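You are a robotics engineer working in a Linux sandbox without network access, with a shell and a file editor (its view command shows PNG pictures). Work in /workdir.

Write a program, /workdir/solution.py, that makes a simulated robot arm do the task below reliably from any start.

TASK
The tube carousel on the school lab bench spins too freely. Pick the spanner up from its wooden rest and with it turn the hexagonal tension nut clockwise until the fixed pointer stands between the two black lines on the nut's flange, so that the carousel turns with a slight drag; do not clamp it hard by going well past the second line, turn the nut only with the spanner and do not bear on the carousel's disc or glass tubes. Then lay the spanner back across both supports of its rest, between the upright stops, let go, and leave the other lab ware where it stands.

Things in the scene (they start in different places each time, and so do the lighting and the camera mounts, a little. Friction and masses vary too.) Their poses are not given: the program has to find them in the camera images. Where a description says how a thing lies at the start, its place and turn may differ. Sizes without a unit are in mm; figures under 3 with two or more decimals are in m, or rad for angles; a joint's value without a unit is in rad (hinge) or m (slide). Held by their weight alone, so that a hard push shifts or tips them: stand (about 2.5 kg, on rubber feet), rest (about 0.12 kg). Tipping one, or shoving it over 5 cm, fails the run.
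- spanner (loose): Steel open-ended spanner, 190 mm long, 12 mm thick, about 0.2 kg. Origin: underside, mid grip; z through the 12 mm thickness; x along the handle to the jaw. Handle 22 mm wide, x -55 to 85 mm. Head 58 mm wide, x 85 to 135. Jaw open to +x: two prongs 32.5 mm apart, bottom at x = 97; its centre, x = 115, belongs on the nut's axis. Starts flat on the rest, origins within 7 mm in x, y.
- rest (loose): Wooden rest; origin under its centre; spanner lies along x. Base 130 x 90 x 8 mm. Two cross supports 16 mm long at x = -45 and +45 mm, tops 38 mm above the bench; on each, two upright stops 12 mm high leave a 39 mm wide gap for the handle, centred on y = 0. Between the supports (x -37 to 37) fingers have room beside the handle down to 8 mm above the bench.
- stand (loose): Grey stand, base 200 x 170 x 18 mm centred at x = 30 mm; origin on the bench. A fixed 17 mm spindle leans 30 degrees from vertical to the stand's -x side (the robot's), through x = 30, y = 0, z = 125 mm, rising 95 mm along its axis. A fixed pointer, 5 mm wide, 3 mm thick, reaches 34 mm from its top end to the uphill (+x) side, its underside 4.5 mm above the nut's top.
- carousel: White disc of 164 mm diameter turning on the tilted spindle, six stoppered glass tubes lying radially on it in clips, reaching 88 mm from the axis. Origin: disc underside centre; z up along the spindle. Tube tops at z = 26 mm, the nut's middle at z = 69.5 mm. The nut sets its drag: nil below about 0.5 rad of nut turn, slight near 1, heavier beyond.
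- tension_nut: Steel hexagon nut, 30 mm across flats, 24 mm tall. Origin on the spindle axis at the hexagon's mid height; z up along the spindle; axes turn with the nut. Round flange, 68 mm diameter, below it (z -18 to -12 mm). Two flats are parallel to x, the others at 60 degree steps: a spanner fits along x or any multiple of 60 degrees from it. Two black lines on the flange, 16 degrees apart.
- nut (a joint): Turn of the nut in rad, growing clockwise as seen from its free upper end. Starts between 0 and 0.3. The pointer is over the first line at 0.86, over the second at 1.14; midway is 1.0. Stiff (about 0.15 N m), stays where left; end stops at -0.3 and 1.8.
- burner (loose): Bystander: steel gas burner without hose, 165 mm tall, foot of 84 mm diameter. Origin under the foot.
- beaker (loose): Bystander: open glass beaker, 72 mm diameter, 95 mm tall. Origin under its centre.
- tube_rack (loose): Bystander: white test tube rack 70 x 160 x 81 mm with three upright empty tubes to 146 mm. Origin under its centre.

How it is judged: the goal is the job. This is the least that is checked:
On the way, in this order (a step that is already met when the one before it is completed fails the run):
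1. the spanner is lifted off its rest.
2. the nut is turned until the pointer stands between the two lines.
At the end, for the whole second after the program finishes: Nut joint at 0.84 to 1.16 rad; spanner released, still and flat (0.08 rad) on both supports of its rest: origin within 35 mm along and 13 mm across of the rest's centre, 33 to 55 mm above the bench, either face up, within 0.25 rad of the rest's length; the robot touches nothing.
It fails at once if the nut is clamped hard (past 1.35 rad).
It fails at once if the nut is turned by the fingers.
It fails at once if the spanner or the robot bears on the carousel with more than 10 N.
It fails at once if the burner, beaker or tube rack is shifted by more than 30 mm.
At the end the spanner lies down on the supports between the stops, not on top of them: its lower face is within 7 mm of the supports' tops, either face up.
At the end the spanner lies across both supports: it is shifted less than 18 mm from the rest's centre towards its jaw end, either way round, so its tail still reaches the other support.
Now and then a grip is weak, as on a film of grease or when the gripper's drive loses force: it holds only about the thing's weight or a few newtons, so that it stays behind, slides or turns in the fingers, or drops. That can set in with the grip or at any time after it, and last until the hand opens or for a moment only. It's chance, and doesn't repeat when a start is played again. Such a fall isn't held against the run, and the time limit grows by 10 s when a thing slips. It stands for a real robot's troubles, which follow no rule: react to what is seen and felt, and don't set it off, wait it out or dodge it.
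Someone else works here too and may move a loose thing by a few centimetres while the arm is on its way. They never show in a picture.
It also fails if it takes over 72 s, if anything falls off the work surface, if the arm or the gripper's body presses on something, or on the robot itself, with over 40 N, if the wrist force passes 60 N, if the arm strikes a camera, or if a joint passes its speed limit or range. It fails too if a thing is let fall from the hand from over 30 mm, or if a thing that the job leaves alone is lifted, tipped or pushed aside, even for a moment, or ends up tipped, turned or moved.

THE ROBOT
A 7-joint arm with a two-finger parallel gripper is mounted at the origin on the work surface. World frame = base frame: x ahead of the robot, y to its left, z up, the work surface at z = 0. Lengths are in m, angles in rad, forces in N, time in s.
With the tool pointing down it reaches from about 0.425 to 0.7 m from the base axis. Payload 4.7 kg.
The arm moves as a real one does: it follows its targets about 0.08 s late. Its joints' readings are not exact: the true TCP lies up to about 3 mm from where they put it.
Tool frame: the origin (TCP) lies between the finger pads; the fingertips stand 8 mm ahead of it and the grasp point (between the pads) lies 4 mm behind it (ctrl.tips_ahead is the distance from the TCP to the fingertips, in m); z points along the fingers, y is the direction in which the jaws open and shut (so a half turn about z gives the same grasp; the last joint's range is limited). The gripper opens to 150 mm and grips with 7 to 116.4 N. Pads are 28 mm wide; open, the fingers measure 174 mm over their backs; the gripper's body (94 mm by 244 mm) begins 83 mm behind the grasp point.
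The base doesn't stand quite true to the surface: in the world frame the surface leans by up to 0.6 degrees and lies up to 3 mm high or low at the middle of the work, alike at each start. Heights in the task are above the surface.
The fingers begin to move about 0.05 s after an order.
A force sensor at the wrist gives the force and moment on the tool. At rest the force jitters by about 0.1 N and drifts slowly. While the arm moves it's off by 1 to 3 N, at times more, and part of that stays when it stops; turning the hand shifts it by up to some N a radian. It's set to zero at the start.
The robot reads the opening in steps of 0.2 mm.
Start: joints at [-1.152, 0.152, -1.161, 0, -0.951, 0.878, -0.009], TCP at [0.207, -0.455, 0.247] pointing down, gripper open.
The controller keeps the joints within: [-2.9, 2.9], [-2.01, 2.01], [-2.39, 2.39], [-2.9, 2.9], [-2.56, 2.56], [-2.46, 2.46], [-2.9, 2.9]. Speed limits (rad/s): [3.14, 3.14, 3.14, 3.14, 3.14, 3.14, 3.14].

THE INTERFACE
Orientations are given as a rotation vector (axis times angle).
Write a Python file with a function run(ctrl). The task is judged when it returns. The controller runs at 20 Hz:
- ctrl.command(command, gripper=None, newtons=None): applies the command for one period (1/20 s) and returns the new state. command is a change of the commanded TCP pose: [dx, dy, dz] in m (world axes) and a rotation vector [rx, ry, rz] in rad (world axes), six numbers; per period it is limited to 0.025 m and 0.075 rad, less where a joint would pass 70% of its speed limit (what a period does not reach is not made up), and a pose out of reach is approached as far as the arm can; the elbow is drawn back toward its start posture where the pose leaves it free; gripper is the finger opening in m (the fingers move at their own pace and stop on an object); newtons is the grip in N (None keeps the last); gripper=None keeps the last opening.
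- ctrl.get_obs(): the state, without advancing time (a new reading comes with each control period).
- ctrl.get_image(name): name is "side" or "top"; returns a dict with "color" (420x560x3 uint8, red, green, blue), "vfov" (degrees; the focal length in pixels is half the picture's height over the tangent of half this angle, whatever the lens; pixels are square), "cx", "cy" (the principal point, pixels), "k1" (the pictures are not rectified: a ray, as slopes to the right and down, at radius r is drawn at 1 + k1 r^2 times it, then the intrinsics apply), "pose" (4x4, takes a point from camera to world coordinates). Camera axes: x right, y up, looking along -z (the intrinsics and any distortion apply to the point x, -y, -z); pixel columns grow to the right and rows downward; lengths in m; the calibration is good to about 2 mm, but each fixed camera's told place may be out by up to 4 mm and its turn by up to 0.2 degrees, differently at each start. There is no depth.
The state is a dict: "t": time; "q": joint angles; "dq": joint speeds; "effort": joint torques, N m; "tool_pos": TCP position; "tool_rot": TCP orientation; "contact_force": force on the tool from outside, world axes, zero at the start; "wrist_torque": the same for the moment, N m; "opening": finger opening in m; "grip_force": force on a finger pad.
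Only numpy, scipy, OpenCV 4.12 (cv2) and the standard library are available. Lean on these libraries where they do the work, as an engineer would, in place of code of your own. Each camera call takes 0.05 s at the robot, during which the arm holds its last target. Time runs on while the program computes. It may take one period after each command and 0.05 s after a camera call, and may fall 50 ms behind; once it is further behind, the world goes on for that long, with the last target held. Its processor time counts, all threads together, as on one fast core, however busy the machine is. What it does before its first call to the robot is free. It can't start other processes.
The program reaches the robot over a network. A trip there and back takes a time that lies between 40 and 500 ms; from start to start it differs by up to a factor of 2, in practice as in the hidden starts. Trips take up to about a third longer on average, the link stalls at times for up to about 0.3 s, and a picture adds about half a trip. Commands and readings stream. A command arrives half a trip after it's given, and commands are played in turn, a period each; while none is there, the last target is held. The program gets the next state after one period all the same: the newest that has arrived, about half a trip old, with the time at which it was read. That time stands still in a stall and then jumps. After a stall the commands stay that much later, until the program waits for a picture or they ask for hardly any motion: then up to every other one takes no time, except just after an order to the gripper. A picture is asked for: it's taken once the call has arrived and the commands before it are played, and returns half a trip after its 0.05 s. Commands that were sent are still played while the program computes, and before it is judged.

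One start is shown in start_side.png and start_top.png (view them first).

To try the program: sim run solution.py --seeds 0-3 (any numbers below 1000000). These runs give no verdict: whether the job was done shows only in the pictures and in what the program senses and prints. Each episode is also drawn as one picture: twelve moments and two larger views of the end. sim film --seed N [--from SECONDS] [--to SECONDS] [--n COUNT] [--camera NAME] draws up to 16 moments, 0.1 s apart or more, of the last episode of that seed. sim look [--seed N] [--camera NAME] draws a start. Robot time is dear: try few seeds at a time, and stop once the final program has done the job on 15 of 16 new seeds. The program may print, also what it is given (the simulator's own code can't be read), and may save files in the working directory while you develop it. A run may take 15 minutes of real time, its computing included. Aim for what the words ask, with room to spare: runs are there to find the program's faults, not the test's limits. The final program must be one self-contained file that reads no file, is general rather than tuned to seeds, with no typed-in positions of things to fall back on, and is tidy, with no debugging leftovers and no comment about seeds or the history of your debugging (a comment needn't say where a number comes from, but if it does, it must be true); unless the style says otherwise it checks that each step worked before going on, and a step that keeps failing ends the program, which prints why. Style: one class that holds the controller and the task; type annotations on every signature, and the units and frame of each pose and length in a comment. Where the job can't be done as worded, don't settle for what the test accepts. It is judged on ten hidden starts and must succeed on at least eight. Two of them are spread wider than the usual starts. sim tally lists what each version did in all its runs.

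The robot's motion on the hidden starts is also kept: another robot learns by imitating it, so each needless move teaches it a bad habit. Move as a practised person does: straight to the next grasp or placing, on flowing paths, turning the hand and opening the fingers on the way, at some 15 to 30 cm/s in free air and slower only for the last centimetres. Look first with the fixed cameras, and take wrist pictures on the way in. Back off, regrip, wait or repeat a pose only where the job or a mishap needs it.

View /workdir/start_side.png

View /workdir/start_top.png

```bash
cd /workdir; ls -la; sim --help; sim run --help; sim look --help; sim film --help; nproc; python3 -c "import numpy,scipy,cv2;print(numpy.__version__,scipy.__version__)"; python3 -c "import matplotlib"
```

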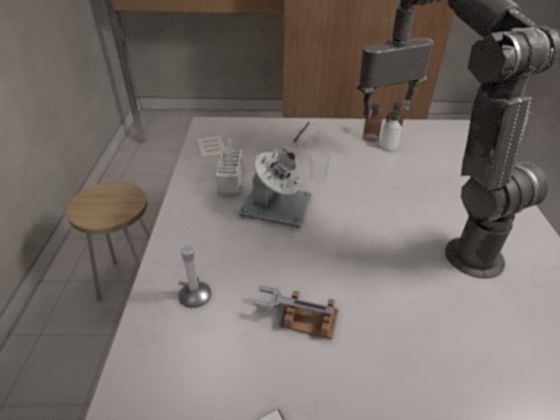

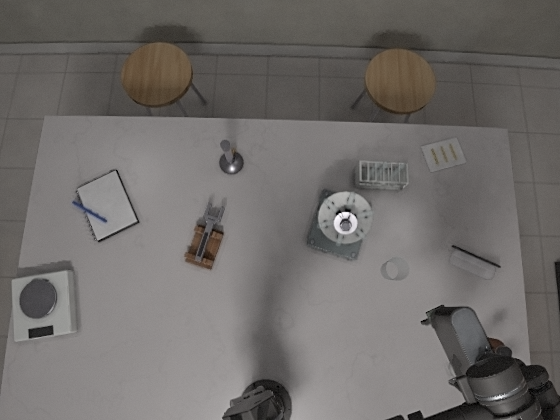

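```text
total 576
drwxr-xr-x  3 agent agent   4096 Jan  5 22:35 .
drwxr-xr-x 23 root  root    4096 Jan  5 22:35 ..
drwxr-xr-x  2 agent agent   4096 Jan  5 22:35 pics
-rw-r--r--  1 agent agent 291792 Jan  1  1970 start_side.png
-rw-r--r--  1 agent agent 280217 Jan  1  1970 start_top.png
usage: sim [-h] {run,look,film,tally} ...

positional arguments:
  {run,look,film,tally}

options:
  -h, --help            show this help message and exit
usage: sim run [-h] [--seeds SEEDS] [--film] program

positional arguments:
  program

options:
  -h, --help     show this help message and exit
  --seeds SEEDS
  --film
usage: sim look [-h] [--seed SEED] [--camera CAMERA]

options:
  -h, --help       show this help message and exit
  --seed SEED
  --camera CAMERA
usage: sim film [-h] [--seed SEED] [--from START] [--to STOP] [--n N]
                [--camera CAMERA]

options:
  -h, --help       show this help message and exit
  --seed SEED
  --from START
  --to STOP
  --n N
  --camera CAMERA
4
2.3.5 1.16.1
Traceback (most recent call last):
  File "<string>", line 1, in <module>
    import matplotlib
ModuleNotFoundError: No module named 'matplotlib'
```

```bash
cd /workdir; mkdir -p data; cat > grab.py <<'E'
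import numpy as np, pickle, time, os
def run(ctrl):
    d={'obs':ctrl.get_obs(),'ims':[]}
    print(d['obs'], [a for a in dir(ctrl) if not a.startswith('_')])
    for k in range(3):
        for n in ('side','top'):
            im=ctrl.get_image(n); d['ims'].append((n,im))
            print(n,ctrl.get_obs()['t'])
            if k==0: print({a:b for a,b in im.items() if a!='color'})
    i=len(os.listdir('data'))
    pickle.dump(d,open(f'data/g{time.time():.3f}.pkl','wb'))
E
sim run grab.py --seeds 0; ls data pics; sim look --seed 1; sim look --seed 1 --camera top; ls pics; sim tally
```

```bash
cd /workdir; python3 -c "
import cv2,numpy as np
s=cv2.imread('start_side.png');t=cv2.imread('start_top.png')
f=lambda i,x,y:cv2.resize(i[y-50:y+50,x-50:x+50],None,fx=7,fy=7,interpolation=cv2.INTER_CUBIC)
cv2.imwrite('z.png',np.vstack([np.hstack([f(s,278,185),f(s,295,310)]),np.hstack([f(t,342,222),f(t,207,232)])]))"
```

View /workdir/z.png

```text
seed 0: ran (2.33 s)
  peaks (forces smoothed over 0.04 s; joint_speed as a share of its limit): {'wrist_N': 4.27, 'joint_speed': 0.01}
  printed:
    {'t': 0.0, 'q': array([-1.15132437,  0.15906446, -1.17166698,  0.00448328, -0.95637972,
            0.87487607, -0.00932063]), 'dq': array([-0.00548671, -0.01147657,  0.02367318, -0.00156541,  0.01076506,
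            0.05580574,  0.00032213]), 'effort': array([-9.04635216e-02, -2.84530006e+01,  2.28689075e+01, -9.19476558e-01,
            2.82063290e+00,  1.67197509e-01,  2.30834019e-02]), 'tool_pos': array([ 0.20766354, -0.44955863,  0.23745364]), 'tool_rot': array([-1.68851497, -2.63172975, -0.02316248]), 'contact_force': array([0., 0., 0.]), 'wrist_torque': array([-0.00286695, -0.00185445, -0.00431235]), 'grip_force': 0.0, 'opening': 0.149974} ['MotionError', 'command', 'get_image', 'get_obs', 'tips_ahead']
    side 0.1333
    {'vfov': 53.25867769878405, 'cx': 284.77584518103066, 'cy': 206.88789566141844, 'k1': 0.017816269330859044, 'pose': array([[-0.99972023,  0.02310278, -0.00507211,  0.56398893],
           [-0.01857769, -0.63421225,  0.77293576,  0.82497954],
           [ 0.01464017,  0.77281375,  0.63446401,  0.85815313],
           [ 0.        ,  0.        ,  0.        ,  1.        ]])}
    top 0.2667
    {'vfov': 57.9401606759846, 'cx': 280.3938732418158, 'cy': 213.84883540434174, 'k1': -0.0623185466286127, 'pose': array([[-2.38524002e-02,  9.76991183e-01, -2.11941718e-01,
             3.25184636e-01],
           [-9.99697216e-01, -2.45916460e-02, -8.52325012e-04,
            -6.11097142e-02],
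           [-6.04470973e-03,  2.11857216e-01,  9.77281936e-01,
             1.24915813e+00],
           [ 0.00000000e+00,  0.00000000e+00,  0.00000000e+00,
             1.00000000e+00]])}
    side 0.4583
    top 0.625
    side 0.8083
    top 0.9917
1 run
data:
g1799188537.803.pkl

pics:
picture: /workdir/pics/look_1.png
picture: /workdir/pics/look_2.png
look_1.png
look_2.png
version 1, grab.py: 1 runs, on seeds 0; peak wrist force 4 N, highest fall 0 mm, largest shift of a thing to be left alone 0 mm
The program as it stands hasn't run.
```

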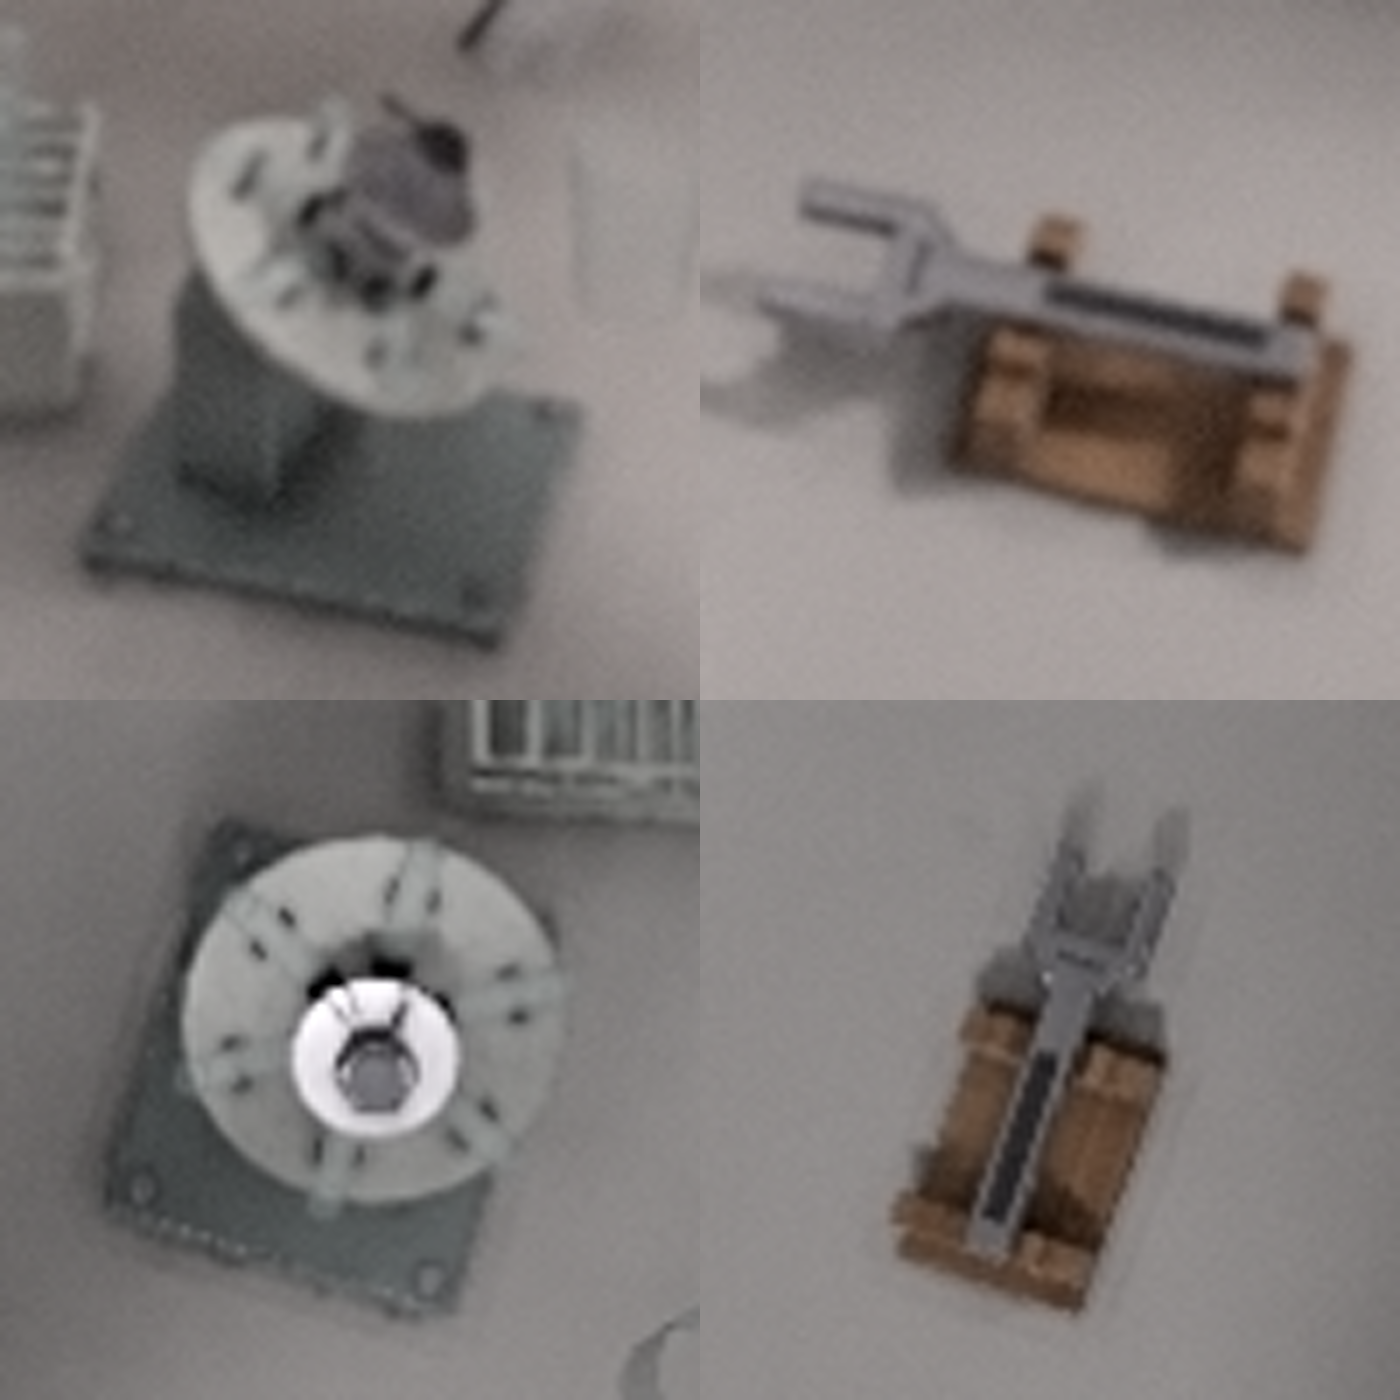

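```bash
cd /workdir; mv data/g*.pkl data/s0.pkl; cat > grab.py <<'E'
import numpy as np, pickle, time, os
def run(ctrl):
    d={'obs':ctrl.get_obs(),'ims':[]}
    for k in range(2):
        for n in ('side','top'):
            im=ctrl.get_image(n); d['ims'].append((n,im))
    f=f"data/g{im['cx']:.5f}.pkl"
    print(f, ctrl.get_obs()['t'])
    pickle.dump(d,open(f,'wb'))
E
sim run grab.py --seeds 1-15 > o.txt; cat o.txt | grep -v peaks | grep -v printed; python3 - <<'E'
import re,os
t=open('o.txt').read()
for s,f in re.findall(r'seed (\d+):.*?(data/g\S+)',t,re.S): os.rename(f,f'data/s{s}.pkl')
import pickle,cv2,numpy as np
for j,n in enumerate(('side','top')):
    I=[pickle.load(open(f'data/s{s}.pkl','rb'))['ims'][j][1]['color'][...,::-1] for s in range(16)]
    cv2.imwrite(f'all_{n}.png',np.vstack([np.hstack(I[i:i+4]) for i in range(0,16,4)]))
E
```

View /workdir/all_top.png

View /workdir/all_side.png

```text
seed 1: ran (2.18 s)
    data/g280.39387.pkl 0.8167
seed 2: ran (2.14 s)
    data/g280.39387.pkl 0.8
seed 3: ran (2.19 s)
    data/g280.39387.pkl 0.8333
seed 4: ran (2.03 s)
    data/g280.39387.pkl 0.6917
seed 5: ran (2.23 s)
    data/g280.39387.pkl 0.8833
seed 6: ran (1.88 s)
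    data/g280.39387.pkl 0.5583
seed 7: ran (2.19 s)
    data/g280.39387.pkl 0.8333
seed 8: ran (2.18 s)
    data/g280.39387.pkl 0.8333
seed 9: ran (2.1 s)
    data/g280.39387.pkl 0.725
seed 10: ran (2.04 s)
    data/g280.39387.pkl 0.7
seed 11: ran (2.17 s)
    data/g280.39387.pkl 0.8167
seed 12: ran (1.96 s)
    data/g280.39387.pkl 0.625
seed 13: ran (2.07 s)
    data/g280.39387.pkl 0.725
seed 14: ran (2.03 s)
    data/g280.39387.pkl 0.6917
seed 15: ran (1.89 s)
    data/g280.39387.pkl 0.5583
15 run
Traceback (most recent call last):
  File "<stdin>", line 3, in <module>
FileNotFoundError: [Errno 2] No such file or directory: 'data/g280.39387.pkl' -> 'data/s2.pkl'
```

```text
The path /workdir/all_top.png does not exist. Please provide a valid path.
```

```text
The path /workdir/all_side.png does not exist. Please provide a valid path.
```

```bash
cd /workdir; rm data/s1.pkl; sed -i "s/im\['cx'\]:.5f/im['pose'][0,3]:.7f/" grab.py
sim run grab.py --seeds 1-15 > o.txt; cat > sheet.py <<'E'
import re,os
t=open('o.txt').read()
for s,f in re.findall(r'seed (\d+):.*?(data/g\S+)',t,re.S): os.rename(f,f'data/s{s}.pkl')
import pickle,cv2,numpy as np
for j,n in enumerate(('side','top')):
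    I=[pickle.load(open(f'data/s{s}.pkl','rb'))['ims'][j][1]['color'][...,::-1] for s in range(16)]
    cv2.imwrite(f'all_{n}.png',np.vstack([np.hstack(I[i:i+4]) for i in range(0,16,4)]))
E
python3 sheet.py
```

View /workdir/all_top.png

View /workdir/all_side.png

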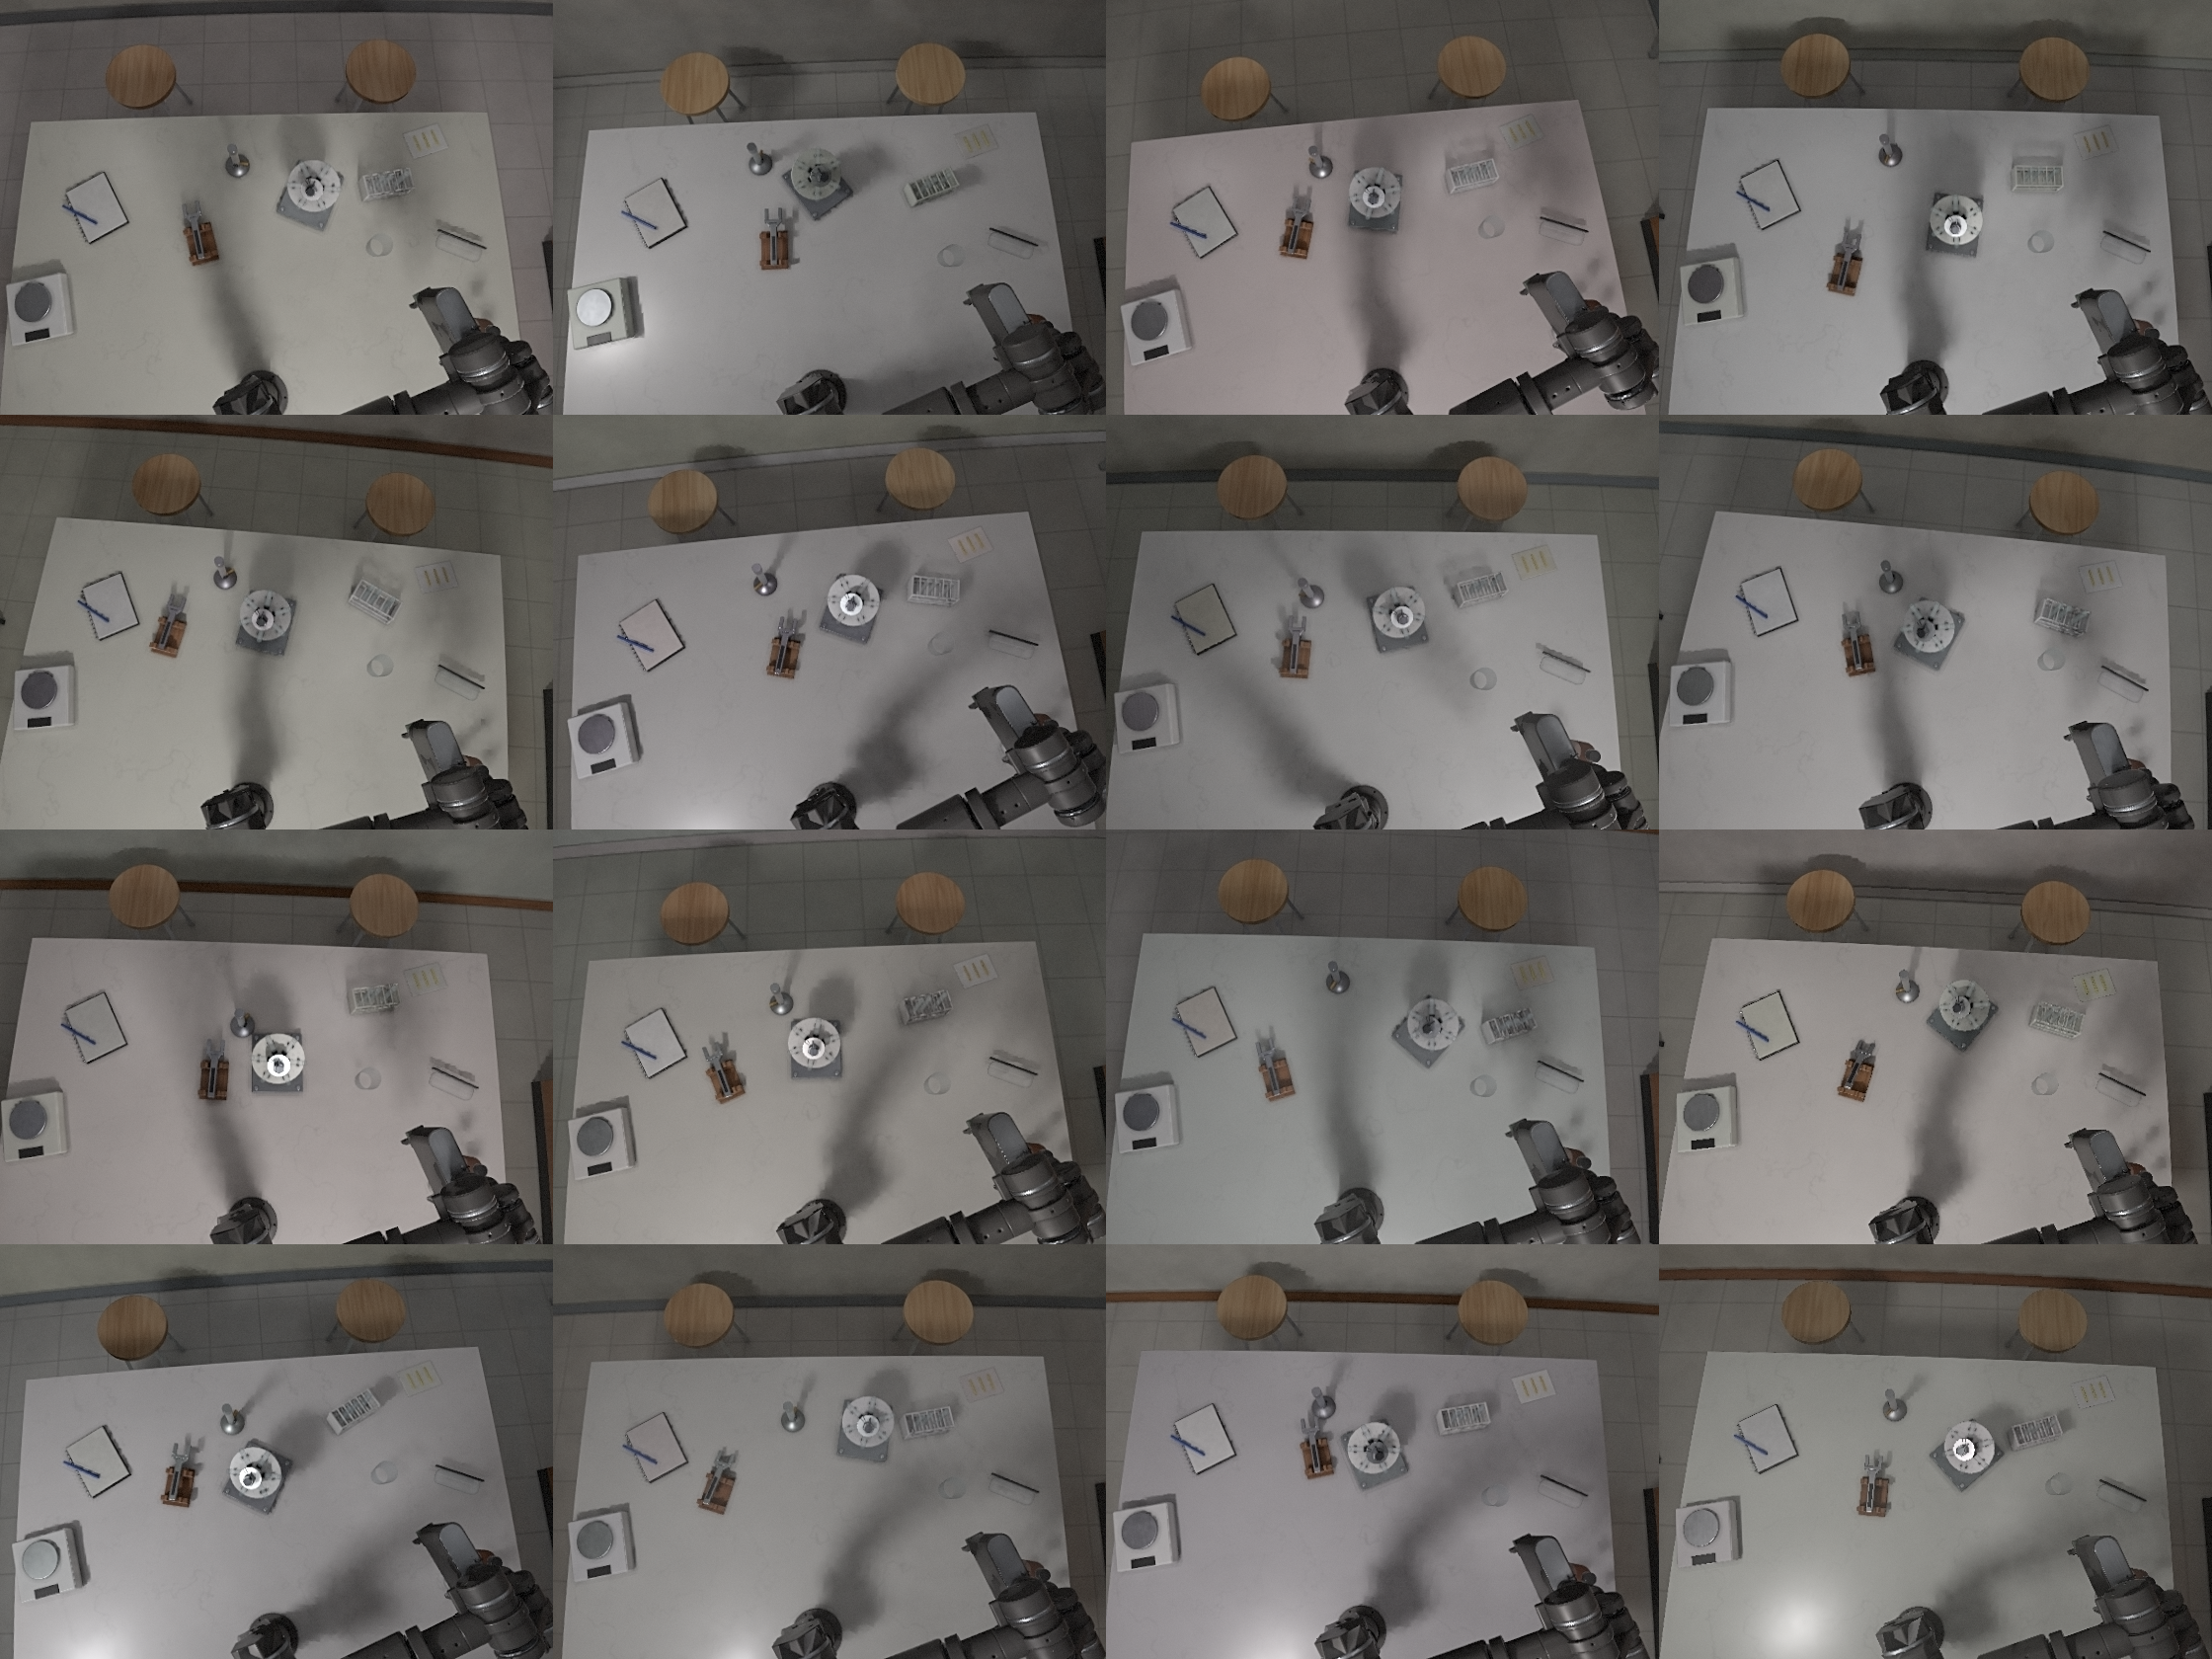

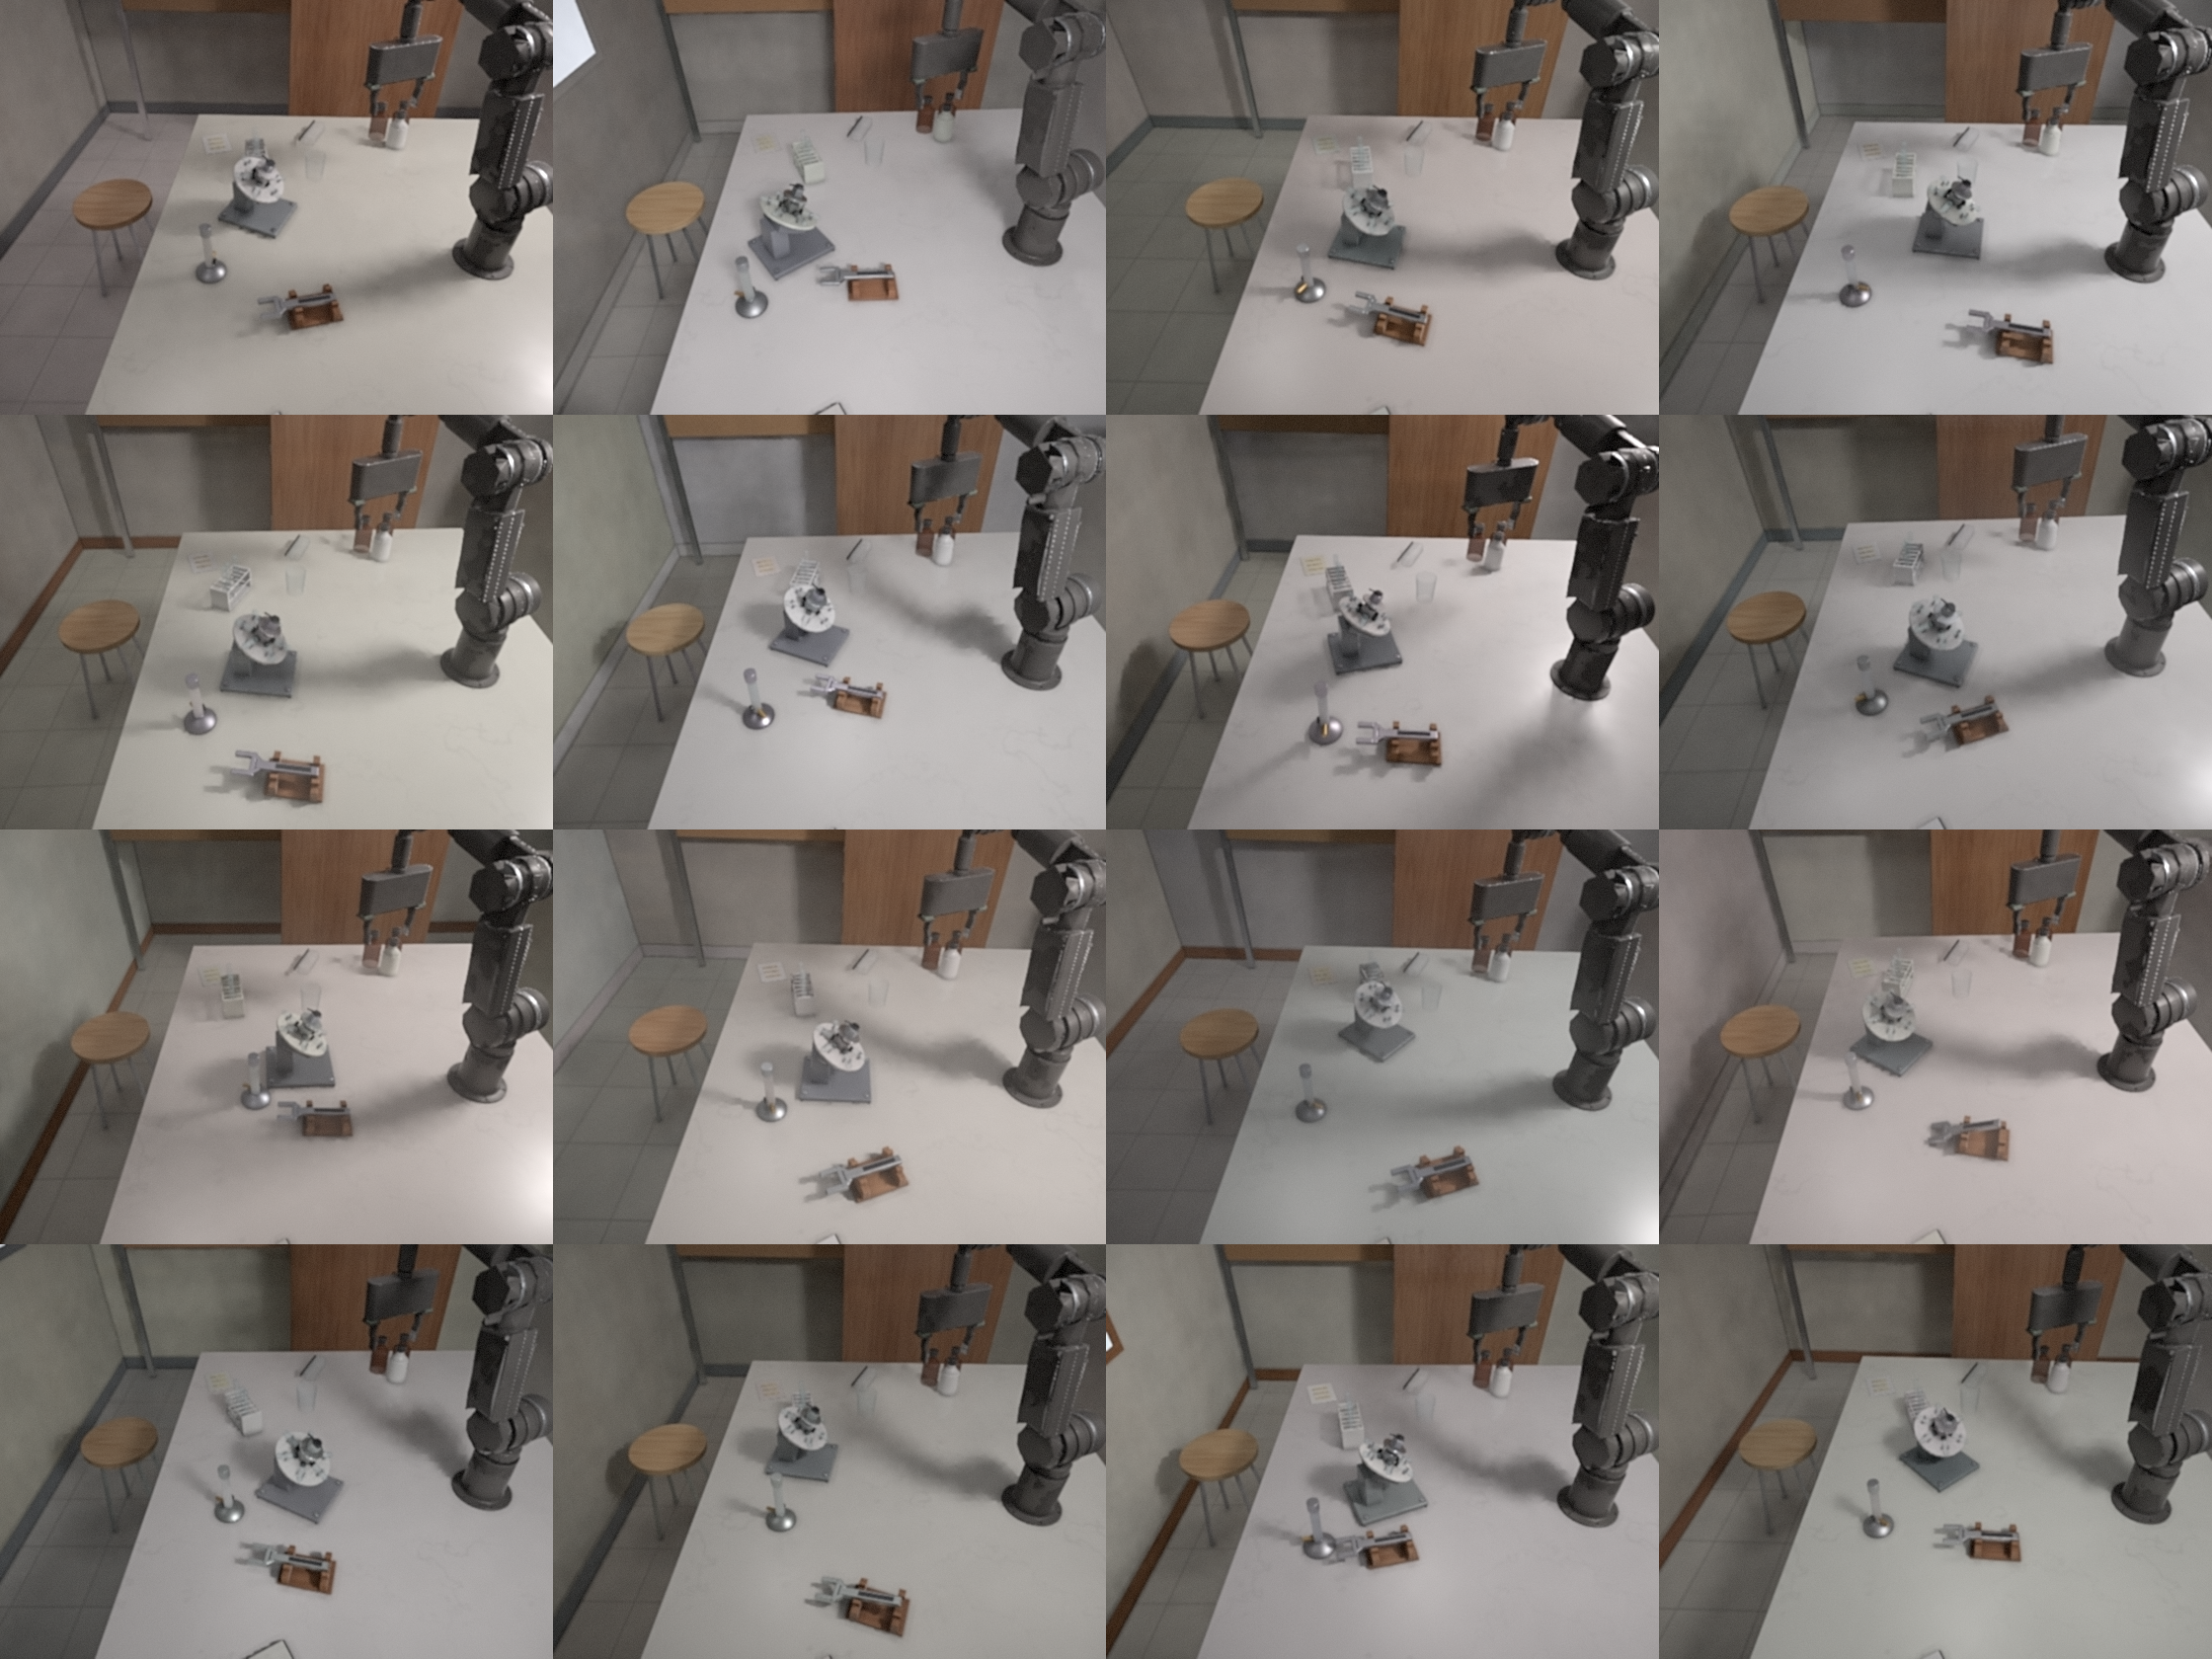

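```bash
cd /workdir; cat > z.py <<'E'
import pickle,cv2,numpy as np
T=[(313,186),(815,176),(1375,194),(1957,222),(265,617),(853,602),(1400,615),(1930,628),(278,1062),(815,1046),(1433,1022),(1965,1006),(255,1474),(868,1422),(1375,1447),(1968,1447)]
S=[(258,178),(792,207),(1370,210),(1955,200),(262,636),(810,607),(1366,611),(1937,622),(303,1031),(840,1044),(1378,1004),(1890,1015),(303,1457),(802,1425),(1387,1456),(1940,1430)]
for nm,P,j in(('t',T,1),('s',S,0)):
  I=[]
  for s,(x,y) in enumerate(P):
    x=int(x*2240/2212)%560;y=int(y*2240/2212)%420
    d=pickle.load(open(f'data/s{s}.pkl','rb'))['ims']
    im=d[j][1]['color'][...,::-1]
    I.append(cv2.resize(im[y-30:y+30,x-30:x+30],None,fx=8,fy=8,interpolation=cv2.INTER_CUBIC))
    if s<2: print((d[j][1]['color'].astype(float)-d[j+2][1]['color']).std((0,1))/1.41)
  cv2.imwrite(f'z{nm}.png',np.vstack([np.hstack(I[i:i+4]) for i in range(0,16,4)]))
E
python3 z.py
```

View /workdir/zt.png

View /workdir/zs.png

```text
[1.76233655 1.76486168 1.76157551]
[1.83888717 1.8408688  1.83751497]
[2.07220162 2.07615354 2.07558935]
[1.78690778 1.78893769 1.78730678]
```

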